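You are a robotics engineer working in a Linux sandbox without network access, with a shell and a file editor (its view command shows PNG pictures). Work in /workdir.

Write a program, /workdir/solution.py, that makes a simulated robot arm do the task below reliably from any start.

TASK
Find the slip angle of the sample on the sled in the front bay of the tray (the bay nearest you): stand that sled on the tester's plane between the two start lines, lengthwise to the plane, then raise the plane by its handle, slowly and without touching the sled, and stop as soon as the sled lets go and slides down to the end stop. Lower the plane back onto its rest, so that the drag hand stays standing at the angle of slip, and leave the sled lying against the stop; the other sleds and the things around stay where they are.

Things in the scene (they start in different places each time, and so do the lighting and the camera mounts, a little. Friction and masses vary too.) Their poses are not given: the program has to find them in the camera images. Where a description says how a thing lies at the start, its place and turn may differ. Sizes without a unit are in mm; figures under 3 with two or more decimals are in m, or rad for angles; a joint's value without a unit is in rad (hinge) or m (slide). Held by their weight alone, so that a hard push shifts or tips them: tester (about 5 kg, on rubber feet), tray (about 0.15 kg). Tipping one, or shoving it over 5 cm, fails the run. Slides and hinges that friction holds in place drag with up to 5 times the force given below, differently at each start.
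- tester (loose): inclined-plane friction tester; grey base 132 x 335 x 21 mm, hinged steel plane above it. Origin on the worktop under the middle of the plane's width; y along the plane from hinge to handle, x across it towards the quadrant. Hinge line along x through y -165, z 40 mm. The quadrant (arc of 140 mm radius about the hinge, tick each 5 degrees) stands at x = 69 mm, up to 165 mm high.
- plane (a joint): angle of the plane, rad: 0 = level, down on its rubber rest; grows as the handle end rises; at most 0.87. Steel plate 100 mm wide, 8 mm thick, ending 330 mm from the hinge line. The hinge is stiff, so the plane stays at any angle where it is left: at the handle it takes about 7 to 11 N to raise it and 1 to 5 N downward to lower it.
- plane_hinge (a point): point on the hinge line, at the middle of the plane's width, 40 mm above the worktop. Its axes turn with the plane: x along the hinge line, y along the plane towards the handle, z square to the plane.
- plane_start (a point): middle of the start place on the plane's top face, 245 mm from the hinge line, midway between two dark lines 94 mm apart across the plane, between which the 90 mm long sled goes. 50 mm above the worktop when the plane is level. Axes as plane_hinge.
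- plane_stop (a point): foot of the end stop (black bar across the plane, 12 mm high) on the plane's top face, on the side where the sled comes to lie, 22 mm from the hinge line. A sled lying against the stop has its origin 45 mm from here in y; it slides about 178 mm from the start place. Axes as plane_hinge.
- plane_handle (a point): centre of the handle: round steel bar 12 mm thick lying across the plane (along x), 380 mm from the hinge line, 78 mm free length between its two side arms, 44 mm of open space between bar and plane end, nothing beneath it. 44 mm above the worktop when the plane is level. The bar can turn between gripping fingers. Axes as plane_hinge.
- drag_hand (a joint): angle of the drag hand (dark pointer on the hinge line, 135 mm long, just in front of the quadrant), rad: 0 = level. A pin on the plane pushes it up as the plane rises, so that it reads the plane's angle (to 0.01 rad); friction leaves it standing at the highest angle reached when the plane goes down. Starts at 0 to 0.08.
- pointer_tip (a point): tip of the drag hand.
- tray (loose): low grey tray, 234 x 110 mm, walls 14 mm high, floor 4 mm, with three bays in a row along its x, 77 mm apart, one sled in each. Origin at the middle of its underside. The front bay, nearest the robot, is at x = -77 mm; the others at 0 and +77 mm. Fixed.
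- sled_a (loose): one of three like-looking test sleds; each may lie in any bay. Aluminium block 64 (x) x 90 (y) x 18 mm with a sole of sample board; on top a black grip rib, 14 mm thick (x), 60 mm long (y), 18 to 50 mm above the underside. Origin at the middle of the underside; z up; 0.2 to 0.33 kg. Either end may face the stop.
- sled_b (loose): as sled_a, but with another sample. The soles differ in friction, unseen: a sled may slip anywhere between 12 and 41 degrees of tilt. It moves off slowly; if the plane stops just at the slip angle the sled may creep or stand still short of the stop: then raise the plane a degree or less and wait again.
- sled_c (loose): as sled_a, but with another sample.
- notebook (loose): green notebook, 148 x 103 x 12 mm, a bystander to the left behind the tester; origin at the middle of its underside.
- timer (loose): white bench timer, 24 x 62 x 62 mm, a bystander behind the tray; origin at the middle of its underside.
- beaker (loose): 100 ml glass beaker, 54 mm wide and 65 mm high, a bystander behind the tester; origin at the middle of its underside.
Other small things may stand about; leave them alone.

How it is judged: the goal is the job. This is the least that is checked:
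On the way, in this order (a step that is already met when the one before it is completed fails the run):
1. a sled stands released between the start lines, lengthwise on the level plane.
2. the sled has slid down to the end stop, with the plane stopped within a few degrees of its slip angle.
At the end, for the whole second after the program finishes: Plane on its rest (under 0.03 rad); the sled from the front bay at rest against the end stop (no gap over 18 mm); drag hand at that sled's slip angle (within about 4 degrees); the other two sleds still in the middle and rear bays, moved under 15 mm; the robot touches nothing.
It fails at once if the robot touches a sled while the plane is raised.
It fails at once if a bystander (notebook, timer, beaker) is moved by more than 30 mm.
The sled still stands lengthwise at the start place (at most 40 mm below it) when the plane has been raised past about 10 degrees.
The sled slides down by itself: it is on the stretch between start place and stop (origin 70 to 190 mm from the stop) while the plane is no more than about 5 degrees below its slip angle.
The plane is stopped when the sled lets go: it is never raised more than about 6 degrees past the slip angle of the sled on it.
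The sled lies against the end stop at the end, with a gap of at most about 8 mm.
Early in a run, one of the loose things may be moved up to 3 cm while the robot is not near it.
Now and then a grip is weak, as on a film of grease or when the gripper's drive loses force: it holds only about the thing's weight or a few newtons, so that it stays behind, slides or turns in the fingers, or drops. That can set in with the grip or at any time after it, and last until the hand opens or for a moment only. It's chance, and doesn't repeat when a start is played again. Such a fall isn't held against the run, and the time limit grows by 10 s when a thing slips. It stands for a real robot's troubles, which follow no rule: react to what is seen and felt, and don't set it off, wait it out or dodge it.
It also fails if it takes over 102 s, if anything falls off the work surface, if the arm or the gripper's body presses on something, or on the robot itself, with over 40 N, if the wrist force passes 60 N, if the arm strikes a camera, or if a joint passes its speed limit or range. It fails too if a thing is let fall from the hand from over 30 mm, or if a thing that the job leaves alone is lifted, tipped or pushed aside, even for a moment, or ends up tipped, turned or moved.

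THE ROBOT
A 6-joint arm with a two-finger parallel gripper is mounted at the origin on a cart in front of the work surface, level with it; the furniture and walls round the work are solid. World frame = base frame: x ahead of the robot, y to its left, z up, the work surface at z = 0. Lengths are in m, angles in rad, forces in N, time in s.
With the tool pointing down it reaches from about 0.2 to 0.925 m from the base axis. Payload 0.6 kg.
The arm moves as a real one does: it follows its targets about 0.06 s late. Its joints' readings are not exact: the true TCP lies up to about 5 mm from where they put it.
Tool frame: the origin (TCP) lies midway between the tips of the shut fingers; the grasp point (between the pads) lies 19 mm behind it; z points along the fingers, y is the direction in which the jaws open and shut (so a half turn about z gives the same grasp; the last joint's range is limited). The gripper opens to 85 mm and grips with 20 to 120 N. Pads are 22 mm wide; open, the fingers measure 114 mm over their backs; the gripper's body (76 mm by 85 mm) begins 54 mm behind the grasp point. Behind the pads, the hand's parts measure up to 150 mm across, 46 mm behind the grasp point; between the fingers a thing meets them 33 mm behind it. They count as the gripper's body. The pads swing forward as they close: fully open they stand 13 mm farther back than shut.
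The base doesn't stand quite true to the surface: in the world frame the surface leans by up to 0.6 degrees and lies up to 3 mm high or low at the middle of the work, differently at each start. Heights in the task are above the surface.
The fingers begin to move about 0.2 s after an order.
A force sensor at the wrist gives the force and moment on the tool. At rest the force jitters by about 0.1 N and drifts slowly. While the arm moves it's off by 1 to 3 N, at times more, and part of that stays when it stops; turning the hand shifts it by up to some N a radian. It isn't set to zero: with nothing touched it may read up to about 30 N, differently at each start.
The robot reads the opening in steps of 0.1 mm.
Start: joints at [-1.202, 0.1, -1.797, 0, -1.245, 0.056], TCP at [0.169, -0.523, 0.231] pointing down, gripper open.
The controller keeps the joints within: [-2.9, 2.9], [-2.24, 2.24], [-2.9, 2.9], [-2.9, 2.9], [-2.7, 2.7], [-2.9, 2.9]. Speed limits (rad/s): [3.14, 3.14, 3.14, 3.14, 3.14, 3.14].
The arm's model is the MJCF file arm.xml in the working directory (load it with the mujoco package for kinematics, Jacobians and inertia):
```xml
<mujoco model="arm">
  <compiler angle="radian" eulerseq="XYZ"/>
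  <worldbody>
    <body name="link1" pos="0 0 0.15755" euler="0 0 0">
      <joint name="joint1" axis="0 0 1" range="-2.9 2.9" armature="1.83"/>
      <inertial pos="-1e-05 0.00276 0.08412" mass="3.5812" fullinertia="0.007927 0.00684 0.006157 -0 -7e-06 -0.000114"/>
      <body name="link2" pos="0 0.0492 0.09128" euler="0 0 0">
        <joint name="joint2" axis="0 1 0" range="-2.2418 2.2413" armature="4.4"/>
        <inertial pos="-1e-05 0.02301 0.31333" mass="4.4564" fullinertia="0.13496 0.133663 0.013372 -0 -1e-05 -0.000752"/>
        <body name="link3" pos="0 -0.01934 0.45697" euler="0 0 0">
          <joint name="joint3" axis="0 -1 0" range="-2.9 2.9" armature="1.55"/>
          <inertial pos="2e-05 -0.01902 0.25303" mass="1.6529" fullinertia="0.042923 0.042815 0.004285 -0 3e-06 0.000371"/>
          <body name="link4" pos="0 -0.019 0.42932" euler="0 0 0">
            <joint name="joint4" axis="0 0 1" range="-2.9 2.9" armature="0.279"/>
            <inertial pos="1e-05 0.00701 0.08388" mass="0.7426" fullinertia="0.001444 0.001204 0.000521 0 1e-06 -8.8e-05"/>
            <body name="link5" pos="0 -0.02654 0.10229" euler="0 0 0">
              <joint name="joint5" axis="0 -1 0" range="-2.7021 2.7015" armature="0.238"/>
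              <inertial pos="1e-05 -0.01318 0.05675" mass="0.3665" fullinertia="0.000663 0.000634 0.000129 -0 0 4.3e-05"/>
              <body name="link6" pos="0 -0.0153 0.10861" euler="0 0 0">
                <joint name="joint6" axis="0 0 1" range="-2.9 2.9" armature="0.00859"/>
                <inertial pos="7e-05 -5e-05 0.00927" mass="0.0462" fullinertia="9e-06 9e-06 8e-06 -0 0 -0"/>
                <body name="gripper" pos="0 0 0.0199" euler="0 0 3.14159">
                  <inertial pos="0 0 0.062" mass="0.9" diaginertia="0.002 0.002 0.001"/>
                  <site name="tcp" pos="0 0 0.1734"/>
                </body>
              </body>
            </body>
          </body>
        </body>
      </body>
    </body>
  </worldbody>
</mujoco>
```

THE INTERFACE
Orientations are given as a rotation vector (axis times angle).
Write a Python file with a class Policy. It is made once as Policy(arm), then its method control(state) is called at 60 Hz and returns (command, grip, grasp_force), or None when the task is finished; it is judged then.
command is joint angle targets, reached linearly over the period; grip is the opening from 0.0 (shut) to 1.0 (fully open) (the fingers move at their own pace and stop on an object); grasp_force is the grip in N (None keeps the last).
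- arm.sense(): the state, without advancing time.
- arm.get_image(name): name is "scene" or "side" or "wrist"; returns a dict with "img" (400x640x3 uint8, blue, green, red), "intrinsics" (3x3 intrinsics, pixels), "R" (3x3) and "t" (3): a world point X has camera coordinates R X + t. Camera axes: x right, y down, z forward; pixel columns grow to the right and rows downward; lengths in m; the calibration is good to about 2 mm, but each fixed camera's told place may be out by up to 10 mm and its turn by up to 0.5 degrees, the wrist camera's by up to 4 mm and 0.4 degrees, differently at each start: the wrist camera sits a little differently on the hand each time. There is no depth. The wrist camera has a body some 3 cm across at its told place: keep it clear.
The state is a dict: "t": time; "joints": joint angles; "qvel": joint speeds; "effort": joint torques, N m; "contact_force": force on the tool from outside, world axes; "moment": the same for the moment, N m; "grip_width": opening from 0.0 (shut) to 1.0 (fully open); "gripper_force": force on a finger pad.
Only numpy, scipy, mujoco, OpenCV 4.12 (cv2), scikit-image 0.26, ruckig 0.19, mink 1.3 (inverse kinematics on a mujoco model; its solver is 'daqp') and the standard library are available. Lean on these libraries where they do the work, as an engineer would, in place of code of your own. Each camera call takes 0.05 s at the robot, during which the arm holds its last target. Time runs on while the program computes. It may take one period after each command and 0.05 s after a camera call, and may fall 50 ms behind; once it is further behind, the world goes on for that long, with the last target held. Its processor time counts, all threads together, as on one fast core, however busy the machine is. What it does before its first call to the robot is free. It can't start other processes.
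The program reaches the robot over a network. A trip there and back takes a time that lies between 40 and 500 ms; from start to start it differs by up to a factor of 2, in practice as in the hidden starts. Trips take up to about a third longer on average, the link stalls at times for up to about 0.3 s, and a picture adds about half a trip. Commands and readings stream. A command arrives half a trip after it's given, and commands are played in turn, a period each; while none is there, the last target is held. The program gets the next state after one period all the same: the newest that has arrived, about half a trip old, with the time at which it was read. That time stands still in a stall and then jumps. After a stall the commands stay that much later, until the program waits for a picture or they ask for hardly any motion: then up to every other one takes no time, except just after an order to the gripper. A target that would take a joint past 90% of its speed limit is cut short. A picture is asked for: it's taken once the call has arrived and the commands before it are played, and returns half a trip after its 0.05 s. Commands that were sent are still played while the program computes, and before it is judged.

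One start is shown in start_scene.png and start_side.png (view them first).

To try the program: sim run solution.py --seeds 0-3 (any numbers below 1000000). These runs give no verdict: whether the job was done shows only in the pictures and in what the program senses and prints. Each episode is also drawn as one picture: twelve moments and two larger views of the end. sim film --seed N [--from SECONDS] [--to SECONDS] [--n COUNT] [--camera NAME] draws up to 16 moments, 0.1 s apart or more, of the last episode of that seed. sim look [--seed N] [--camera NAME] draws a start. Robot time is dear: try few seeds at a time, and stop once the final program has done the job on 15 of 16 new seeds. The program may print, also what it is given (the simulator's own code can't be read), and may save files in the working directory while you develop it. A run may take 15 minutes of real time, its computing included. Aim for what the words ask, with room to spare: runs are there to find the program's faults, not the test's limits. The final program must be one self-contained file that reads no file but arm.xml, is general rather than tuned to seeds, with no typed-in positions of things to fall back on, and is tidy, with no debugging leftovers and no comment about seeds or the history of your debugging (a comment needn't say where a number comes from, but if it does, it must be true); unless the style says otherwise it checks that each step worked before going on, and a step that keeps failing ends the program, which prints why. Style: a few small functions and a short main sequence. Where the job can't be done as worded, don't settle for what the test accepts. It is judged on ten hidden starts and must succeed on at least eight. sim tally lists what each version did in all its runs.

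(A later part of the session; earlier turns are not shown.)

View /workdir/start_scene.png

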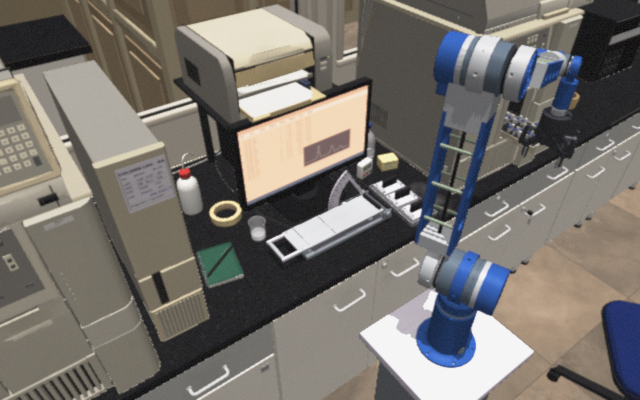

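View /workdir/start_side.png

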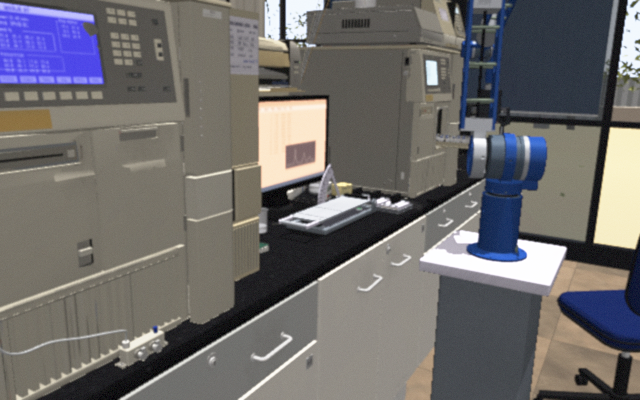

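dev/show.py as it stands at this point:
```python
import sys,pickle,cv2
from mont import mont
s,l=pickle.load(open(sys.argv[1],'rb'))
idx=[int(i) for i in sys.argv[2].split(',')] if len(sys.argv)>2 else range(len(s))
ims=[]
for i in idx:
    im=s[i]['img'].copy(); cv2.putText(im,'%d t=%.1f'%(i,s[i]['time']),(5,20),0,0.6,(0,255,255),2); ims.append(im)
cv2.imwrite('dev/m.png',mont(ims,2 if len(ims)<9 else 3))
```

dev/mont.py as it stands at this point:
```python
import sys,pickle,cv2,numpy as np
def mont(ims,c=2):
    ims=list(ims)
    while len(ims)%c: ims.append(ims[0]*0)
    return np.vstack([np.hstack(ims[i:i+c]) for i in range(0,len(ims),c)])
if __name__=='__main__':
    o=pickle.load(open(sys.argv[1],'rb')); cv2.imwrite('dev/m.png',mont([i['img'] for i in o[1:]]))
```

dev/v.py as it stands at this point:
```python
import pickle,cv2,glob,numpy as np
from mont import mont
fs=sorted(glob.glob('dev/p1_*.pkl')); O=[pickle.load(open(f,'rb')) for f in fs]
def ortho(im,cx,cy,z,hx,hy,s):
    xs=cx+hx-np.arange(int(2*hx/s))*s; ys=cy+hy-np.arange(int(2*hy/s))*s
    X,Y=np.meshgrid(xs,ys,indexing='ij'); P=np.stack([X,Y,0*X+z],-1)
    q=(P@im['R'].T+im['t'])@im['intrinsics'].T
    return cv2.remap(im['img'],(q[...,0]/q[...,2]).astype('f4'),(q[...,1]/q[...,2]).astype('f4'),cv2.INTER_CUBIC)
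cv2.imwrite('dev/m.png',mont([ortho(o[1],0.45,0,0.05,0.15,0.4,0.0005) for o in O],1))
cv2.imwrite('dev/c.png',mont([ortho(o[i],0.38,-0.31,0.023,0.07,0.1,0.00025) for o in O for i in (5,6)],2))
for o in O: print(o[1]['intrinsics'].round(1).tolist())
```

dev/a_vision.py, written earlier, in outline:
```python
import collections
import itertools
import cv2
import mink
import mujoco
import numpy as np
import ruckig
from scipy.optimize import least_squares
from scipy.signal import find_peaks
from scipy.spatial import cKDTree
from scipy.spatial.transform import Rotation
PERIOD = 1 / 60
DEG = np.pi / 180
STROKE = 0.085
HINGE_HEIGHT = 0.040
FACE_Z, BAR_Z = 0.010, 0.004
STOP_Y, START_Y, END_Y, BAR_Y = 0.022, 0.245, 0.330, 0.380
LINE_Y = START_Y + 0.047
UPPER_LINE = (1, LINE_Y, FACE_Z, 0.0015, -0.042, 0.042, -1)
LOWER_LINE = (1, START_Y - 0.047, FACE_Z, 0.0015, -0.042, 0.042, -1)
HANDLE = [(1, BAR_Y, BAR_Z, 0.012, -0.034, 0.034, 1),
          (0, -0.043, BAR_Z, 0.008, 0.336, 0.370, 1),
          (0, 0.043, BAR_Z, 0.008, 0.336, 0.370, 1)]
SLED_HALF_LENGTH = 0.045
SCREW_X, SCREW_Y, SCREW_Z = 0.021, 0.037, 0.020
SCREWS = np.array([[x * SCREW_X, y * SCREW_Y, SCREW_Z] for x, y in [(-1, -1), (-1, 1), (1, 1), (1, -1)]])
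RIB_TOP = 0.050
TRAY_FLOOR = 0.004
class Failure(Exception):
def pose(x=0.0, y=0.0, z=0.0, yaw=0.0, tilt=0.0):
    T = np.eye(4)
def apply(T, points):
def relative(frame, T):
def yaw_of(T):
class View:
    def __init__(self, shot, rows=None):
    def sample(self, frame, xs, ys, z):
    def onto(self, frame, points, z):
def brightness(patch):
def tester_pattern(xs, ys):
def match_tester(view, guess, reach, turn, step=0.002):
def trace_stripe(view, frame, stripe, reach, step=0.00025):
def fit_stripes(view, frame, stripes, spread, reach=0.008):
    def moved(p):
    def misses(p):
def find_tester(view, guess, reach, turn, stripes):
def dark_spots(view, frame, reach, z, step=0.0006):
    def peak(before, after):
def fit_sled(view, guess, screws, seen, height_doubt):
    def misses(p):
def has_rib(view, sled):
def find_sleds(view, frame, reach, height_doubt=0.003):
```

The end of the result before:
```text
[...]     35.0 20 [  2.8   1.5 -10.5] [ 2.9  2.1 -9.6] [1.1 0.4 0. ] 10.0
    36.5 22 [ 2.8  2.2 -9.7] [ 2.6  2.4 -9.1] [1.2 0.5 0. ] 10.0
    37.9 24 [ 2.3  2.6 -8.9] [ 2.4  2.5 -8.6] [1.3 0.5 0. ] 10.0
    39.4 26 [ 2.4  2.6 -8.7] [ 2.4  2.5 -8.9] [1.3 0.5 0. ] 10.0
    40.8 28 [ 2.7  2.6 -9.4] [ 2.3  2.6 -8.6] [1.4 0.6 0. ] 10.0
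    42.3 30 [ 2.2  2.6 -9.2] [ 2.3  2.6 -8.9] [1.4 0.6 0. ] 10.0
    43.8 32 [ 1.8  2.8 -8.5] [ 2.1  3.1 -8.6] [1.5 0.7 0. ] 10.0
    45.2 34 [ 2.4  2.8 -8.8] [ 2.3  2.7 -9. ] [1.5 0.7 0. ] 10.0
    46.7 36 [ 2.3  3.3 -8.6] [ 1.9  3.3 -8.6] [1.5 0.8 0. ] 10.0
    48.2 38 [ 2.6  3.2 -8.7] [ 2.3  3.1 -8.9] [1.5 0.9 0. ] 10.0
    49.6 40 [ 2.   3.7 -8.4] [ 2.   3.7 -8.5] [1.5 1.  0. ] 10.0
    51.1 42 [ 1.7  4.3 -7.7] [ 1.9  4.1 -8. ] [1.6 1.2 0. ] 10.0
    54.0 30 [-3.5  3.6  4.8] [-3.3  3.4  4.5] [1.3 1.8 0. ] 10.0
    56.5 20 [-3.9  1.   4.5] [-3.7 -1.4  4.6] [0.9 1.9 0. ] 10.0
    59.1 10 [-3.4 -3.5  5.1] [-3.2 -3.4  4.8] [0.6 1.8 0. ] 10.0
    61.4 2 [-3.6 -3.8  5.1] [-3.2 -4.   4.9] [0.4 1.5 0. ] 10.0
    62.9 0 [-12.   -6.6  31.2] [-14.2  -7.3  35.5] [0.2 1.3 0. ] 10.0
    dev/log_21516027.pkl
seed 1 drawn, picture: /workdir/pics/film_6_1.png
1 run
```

```bash
cd /workdir; python dev/show.py dev/log_21516027.pkl 4,5,6,7,13,19,25,31,37,45; cp dev/m.png dev/m1.png; cat > dev/v.py <<'E'
import pickle,cv2,sys,numpy as np
from mont import mont
s,l=pickle.load(open(sys.argv[1],'rb'))
ims=[]
for d in s:
    if d['name']=='scene':
        im=cv2.resize(d['img'][110:290,230:430],None,fx=2,fy=2,interpolation=cv2.INTER_CUBIC); cv2.putText(im,'%.0f'%np.degrees(d['note']['a']),(5,20),0,0.6,(0,255,255),2); ims.append(im)
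cv2.imwrite('dev/c.png',mont(ims[2:22],4))
np.set_printoptions(precision=4,suppress=True,linewidth=150)
print(l[(l[:,0]>14.2)&(l[:,0]<15.6)][::3,:9])
E
python dev/v.py dev/log_21516027.pkl
```

View /workdir/dev/m1.png

View /workdir/dev/c.png

```text
[[14.2167 -1.8093 -1.7073 -5.1434 12.9112 52.      0.4595  0.0867  0.0806]
 [14.2667 -1.7746 -1.7026 -5.0954 12.9112 52.0011  0.4595  0.0867  0.0803]
 [14.3167 -1.9362 -1.4992 -5.1613 12.9112 52.0017  0.4595  0.0867  0.08  ]
 [14.3667 -1.9343 -1.5818 -5.1194 12.9112 52.      0.4595  0.0867  0.0797]
 [14.4    -1.8144 -1.445  -5.0133 12.9112 51.9999  0.4595  0.0867  0.0794]
 [14.4667 -1.9839 -1.0215 -5.4069 12.9112 52.0006  0.4595  0.0867  0.0791]
 [14.5167 -2.0442 -1.3135 -5.2582 12.9112 52.0004  0.4595  0.0867  0.0788]
 [14.5667 -2.1198 -1.4168 -5.3476 12.9112 52.001   0.4595  0.0867  0.0785]
 [14.6167 -1.7784 -1.3001 -5.2479 12.9112 52.0008  0.4595  0.0867  0.0782]
 [14.6667 -1.6195 -1.5217 -5.1361 12.9112 52.0006  0.4595  0.0867  0.0779]
 [14.7167 -1.9061 -1.576  -5.1105 12.9112 51.9999  0.4595  0.0867  0.0776]
 [14.7667 -1.5709 -1.3935 -5.2728 12.9112 51.9998  0.4595  0.0867  0.0773]
 [14.8167 -1.8175 -1.7078 -5.3026 12.9112 52.0008  0.4595  0.0867  0.077 ]
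 [14.8667 -1.9049 -1.659  -5.0428 12.9112 52.0009  0.4595  0.0867  0.0767]
 [14.9167 -1.8031 -1.3705 -5.2294 12.9112 52.0008  0.4595  0.0867  0.0764]
 [14.9667 -2.0173 -2.2926 -2.1726 12.9112 52.3886  0.4595  0.0867  0.0761]
 [15.0083 -2.2211 -2.7006 -0.491  12.9112 52.619   0.4595  0.0867  0.0758]
 [15.0667 -2.9862 -2.5749  2.0403 12.9112 52.9917  0.4596  0.0867  0.0759]
 [15.1167 -4.1711 -2.6922  4.9968 12.9112 53.4353  0.4596  0.0867  0.0765]
 [15.1667 -4.8669 -2.7884  7.3508 12.9112 53.6465  0.4596  0.0867  0.0771]
 [15.2167 -4.9576 -2.6876  7.504  12.9112 53.6787  0.4596  0.0867  0.0772]
 [15.2667 -4.7002 -2.6449  5.9904 12.9112 53.6253  0.4596  0.0867  0.0772]
 [15.3167 -3.1331 -2.1724  1.4664 12.9112 53.0283  0.4596  0.0867  0.0772]
 [15.3667 -2.9291 -2.2896  1.0721 12.9112 52.9286  0.4596  0.0867  0.0772]
 [15.4167 -2.862  -2.2072  0.9391 12.9112 52.9234  0.4596  0.0867  0.0772]
 [15.4667 -2.8544 -2.1867  1.0071 12.9112 52.924   0.4596  0.0867  0.0772]
 [15.5    -2.9051 -2.2116  0.8839 12.9112 52.9243  0.4596  0.0867  0.0772]
 [15.5333 -2.4537 -1.3971 -2.8021 14.3146  0.0127  0.4596  0.0867  0.0772]]
```

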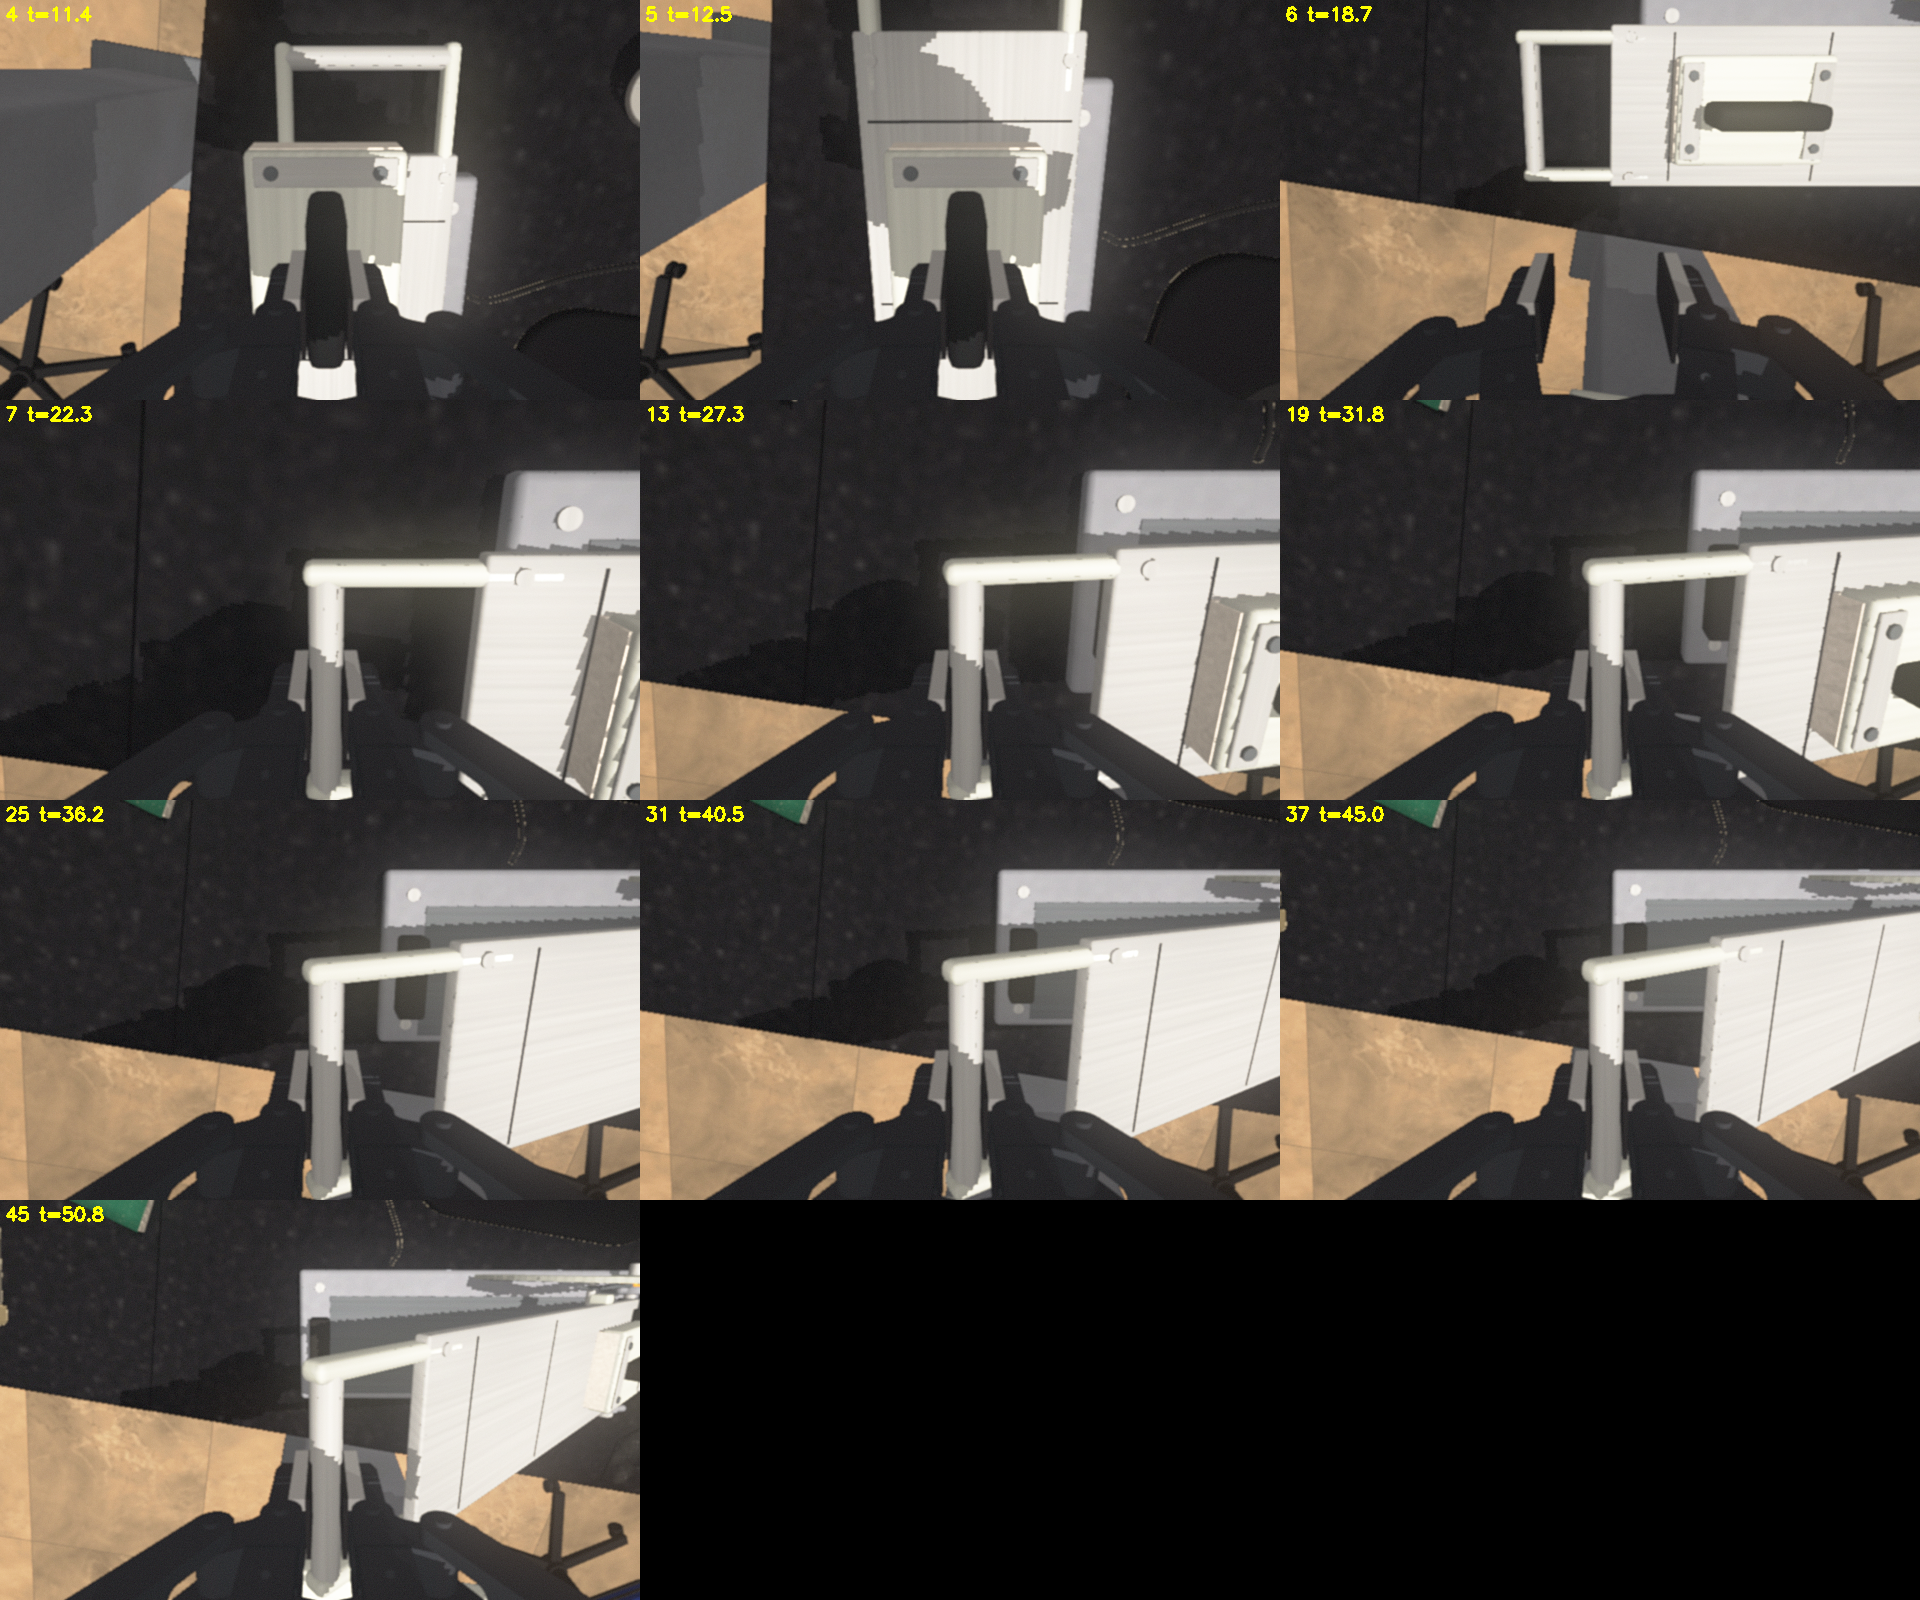

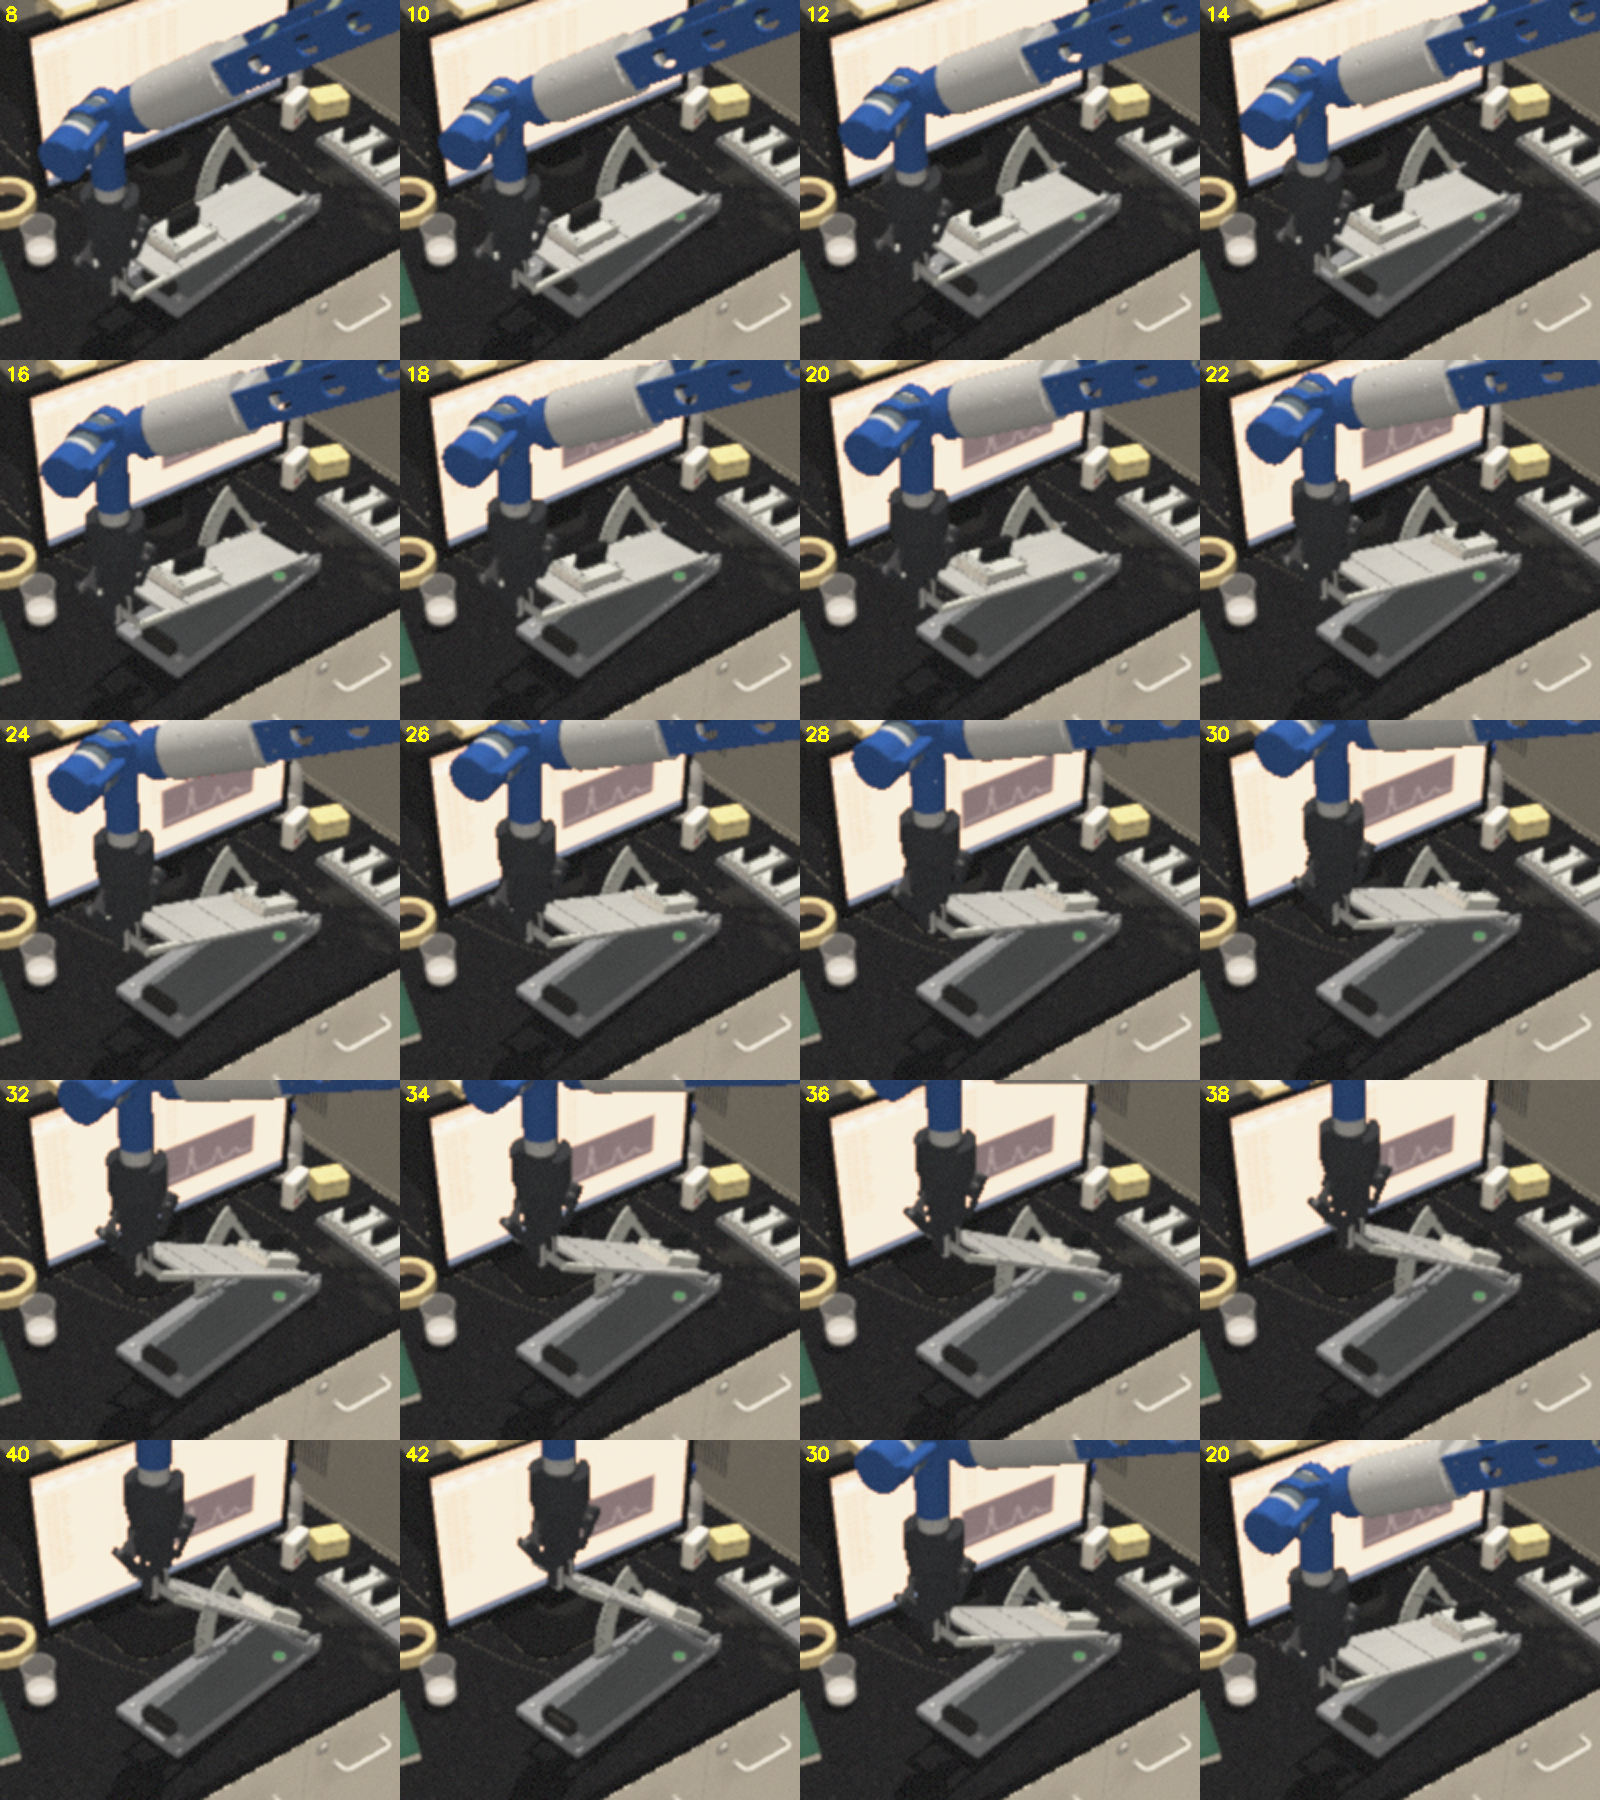

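```bash
cd /workdir; cat > dev/t3.py <<'E'
import pickle,sys
from a_vision import *
from mont import mont
f=lambda T: None if T is None else np.r_[T[:3,3]*1000,yaw_of(T)/DEG,np.arctan2(T[2,1],T[2,2])/DEG].round(1)
s,l=pickle.load(open(sys.argv[1],'rb'))
ims=[]
for d in s:
    if d['name']=='wrist' and d['note']:
        T,a=d['note']['T'],d['note']['a']; v=View(d); P=T@pose(tilt=a)
        tr=[apply(np.linalg.inv(P),trace_stripe(v,P,st,0.008))[:,st[0]]*1000 for st in [UPPER_LINE,LOWER_LINE]+HANDLE]
        e=find_sled_end(v,P@pose(0,START_Y,FACE_Z))
        print(round(a/DEG),[(len(t),float(np.median(t).round(1))) if len(t) else 0 for t in tr],None if e is None else f(relative(P,e))[:3])
        ims.append(np.nan_to_num(np.exp(v.sample(P,np.arange(-.06,.06,.0005),np.arange(.15,.4,.0005),FACE_Z+SCREW_Z))).clip(0,255).astype('u1'))
cv2.imwrite('dev/m.png',mont(ims[:18],3))
E
python dev/t3.py dev/log_21516027.pkl
```

View /workdir/dev/m.png

```text
0 [(6, 293.2), 0, (6, 380.1), 0, (6, 43.1)] None
4 [(6, 294.0), 0, (6, 380.3), 0, (6, 43.7)] None
8 [(3, 294.4), 0, (6, 380.3), 0, (6, 43.9)] None
10 [(3, 294.8), 0, (6, 380.4), (1, -45.6), (6, 44.1)] None
12 [(2, 295.1), 0, (6, 380.6), (1, -45.6), (6, 44.2)] [  1.1 257.4   9.6]
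14 [(3, 295.3), 0, (6, 380.6), (1, -39.9), (6, 44.4)] [ -0.7 245.4   4.7]
16 [(6, 295.3), 0, (6, 380.8), (1, -40.9), (6, 44.5)] [  2.3 248.4   7.4]
18 [(6, 295.7), 0, (6, 381.0), (1, -41.5), (6, 44.6)] [  2.1 248.3   7. ]
20 [(6, 296.2), 0, (6, 381.1), (1, -42.2), (6, 44.8)] [  2.3 247.2   6.8]
22 [(6, 296.5), 0, (6, 381.3), 0, (6, 44.8)] None
24 [(6, 296.8), (1, 204.3), (6, 381.5), (1, -36.0), (6, 44.9)] None
26 [(6, 297.1), (3, 204.8), (6, 381.7), 0, (6, 45.1)] None
28 [(6, 297.6), (5, 205.4), (6, 382.0), (2, -43.6), (6, 45.0)] None
30 [(6, 297.9), (4, 205.6), (5, 382.2), (1, -47.4), (6, 45.2)] None
32 [(6, 298.4), (2, 205.9), (5, 382.5), (1, -48.6), (6, 45.4)] None
34 [(6, 298.8), 0, (5, 382.8), (1, -49.0), (6, 45.5)] None
36 [(6, 299.3), 0, (5, 383.2), (1, -50.7), (6, 45.7)] None
38 [(6, 299.8), 0, (5, 383.6), 0, (6, 45.8)] None
40 [0, 0, (5, 383.9), 0, (6, 46.0)] None
42 [0, 0, (5, 384.3), 0, (6, 46.2)] None
30 [(6, 293.1), (6, 200.4), (6, 379.7), (1, -44.9), (6, 44.3)] None
20 [(6, 294.4), 0, (6, 380.4), (1, -45.7), (6, 44.3)] None
10 [(6, 295.3), 0, (6, 380.5), 0, (6, 44.3)] None
2 [(6, 295.7), 0, (6, 380.3), (1, -37.0), (6, 44.2)] None
0 [(6, 293.5), 0, (6, 380.2), (1, -39.6), (6, 43.3)] None
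```

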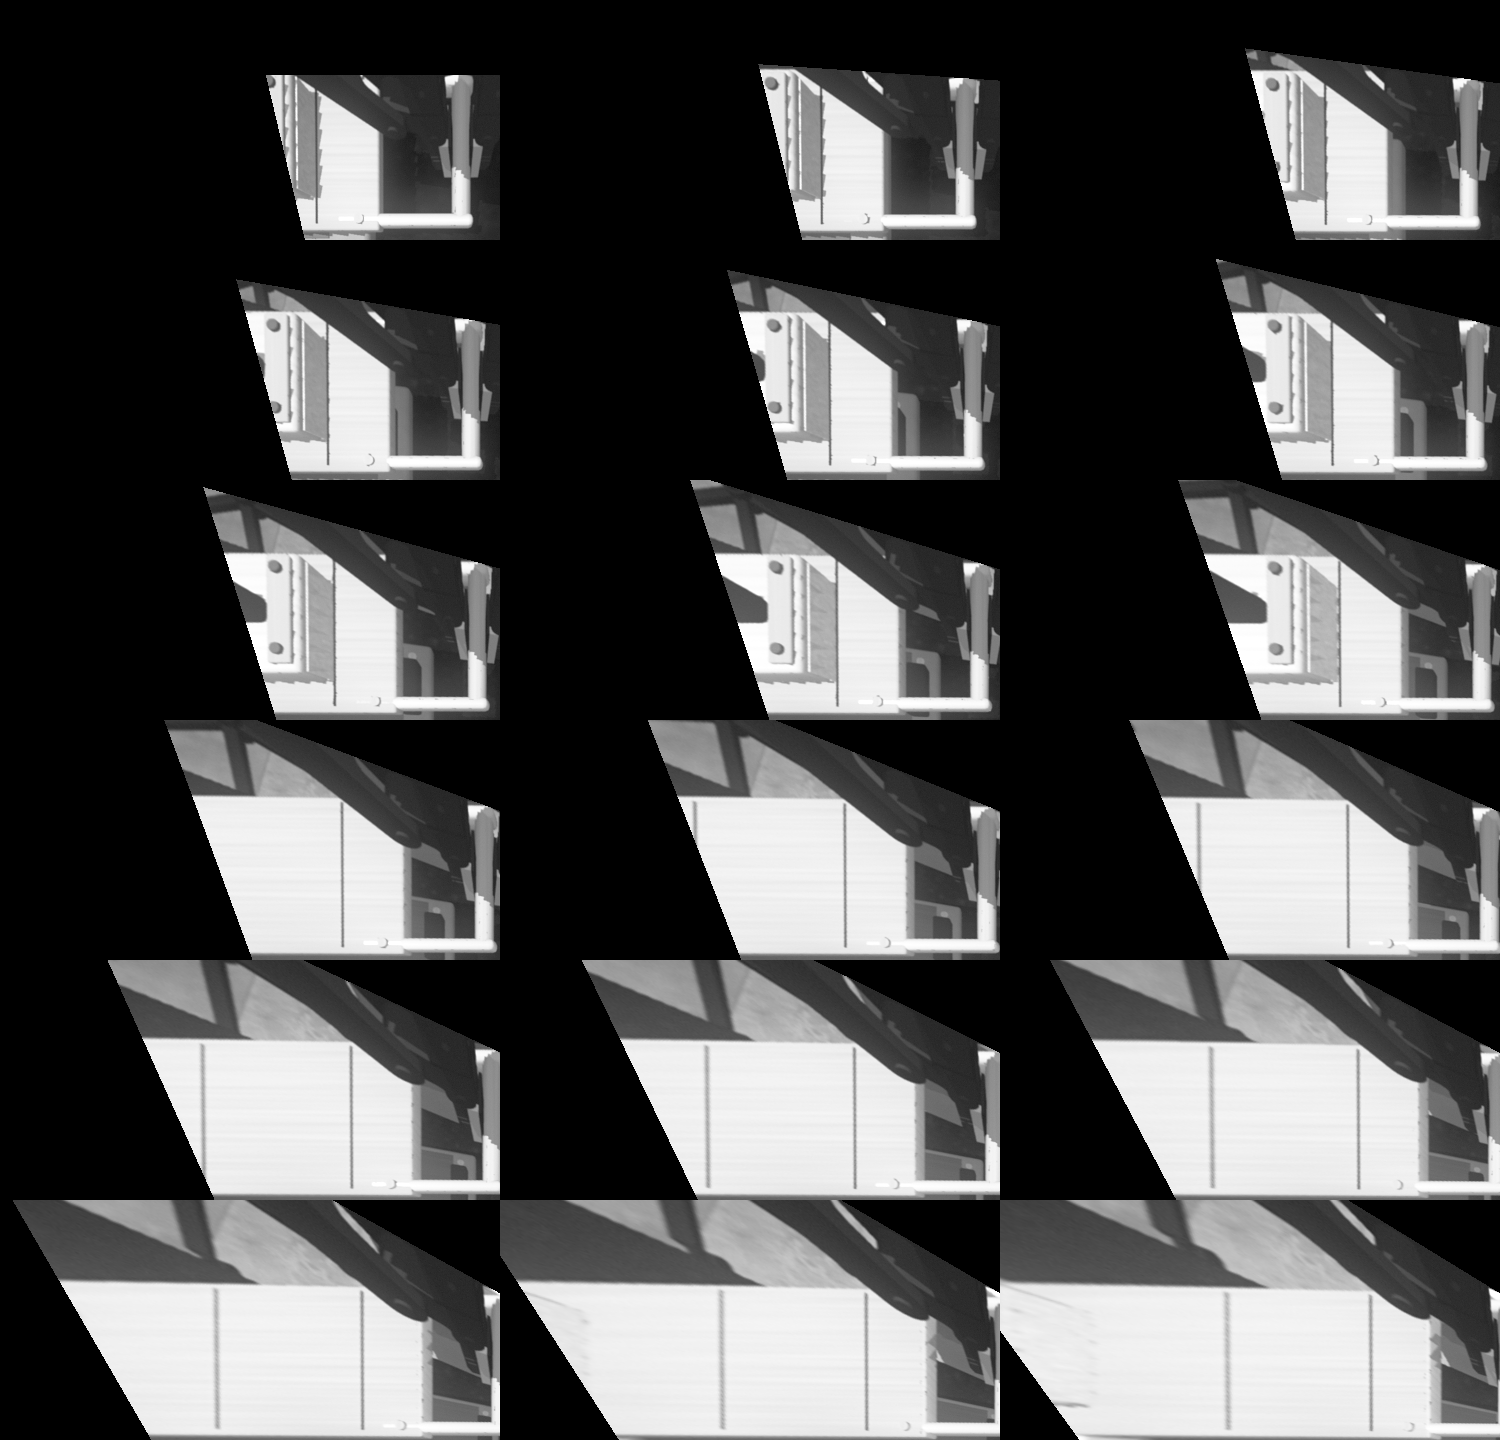

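```bash
cd /workdir; cat > dev/t4.py <<'E'
import pickle,sys,glob
from a_vision import *
views=[]
for fn in sorted(glob.glob('dev/p1_*.pkl')):
    o=pickle.load(open(fn,'rb')); views+=[(o[1],None),(o[3],o[1]),(o[4],o[1])]
s,l=pickle.load(open('dev/log_21516027.pkl','rb')); views.append((s[0],None))
for d,ov in views:
    T=find_tester(View(ov or d,260),pose(0.45,-0.15,0.04),(0.14,0.2),40*DEG,HANDLE+[UPPER_LINE,LOWER_LINE])
    v=View(d,260); T=find_tester(v,T,(0.02,0.02),4*DEG,HANDLE+[UPPER_LINE,LOWER_LINE])
    if T is None: continue
    m=[apply(np.linalg.inv(T),trace_stripe(v,T,st,0.003))[:,st[0]]*1000 for st in HANDLE+[UPPER_LINE,LOWER_LINE]]
    m=[np.median(x) if len(x) else np.nan for x in m]
    k=135/(m[0]-(m[3]+m[4])/2)
    print(np.round(m,2),'spacing',round((m[3]-m[4])*k,2),'arms',round((m[2]-m[1])*k,2),T[2,3].round(4))
T=s[7]['note']['T']; v=View(s[6])
ims=[np.nan_to_num(np.exp(v.sample(T,np.arange(-.055,.055,.0002),np.arange(.18,.39,.0002),z))).clip(0,255).astype('u1') for z in (FACE_Z,FACE_Z+0.018)]
for im in ims:
    for y in (.2,.29,.245): cv2.line(im,(int((y-.18)/.0002),0),(int((y-.18)/.0002),130),0)
cv2.imwrite('dev/m.png',np.vstack(ims))
o=pickle.load(open('dev/p0.pkl','rb'))
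def bp(im,u,v,z):
    K,R,t=im['intrinsics'],im['R'],im['t']; c=-R.T@t; d=R.T@np.linalg.solve(K,[u,v,1]); return c+d*(z-c[2])/d[2]
print('tower',bp(o['scene'],216,316,0),'monitor',bp(o['scene'],252,206,0.08),bp(o['scene'],252,206,0.1))
E
python dev/t4.py
```

View /workdir/dev/m.png

```text
[380.06 -43.11  43.1  291.81 198.13] spacing 93.62 arms 86.15 0.0438
[379.95 -43.13  43.13 291.97 198.08] spacing 93.94 arms 86.31 0.042
[   nan -43.16  43.14 291.87 198.14] spacing nan arms nan 0.0432
[380.16 -42.95  42.92 291.72 198.21] spacing 93.38 arms 85.74 0.0438
[380.   -43.17  43.16 291.88 198.29] spacing 93.66 arms 86.39 0.0396
[379.91 -43.09  43.06 292.13    nan] spacing nan arms nan 0.0415
[   nan -43.12  43.19 291.93 198.05] spacing nan arms nan 0.041
[380.13 -43.      nan 291.35 198.15] spacing 92.93 arms nan 0.0435
[380.07 -43.05  43.07 291.83 198.11] spacing 93.65 arms 86.06 0.0437
tower [0.41847134 0.46015324 0.        ] monitor [0.66928895 0.2038671  0.08      ] [0.64765397 0.21369817 0.1       ]
```

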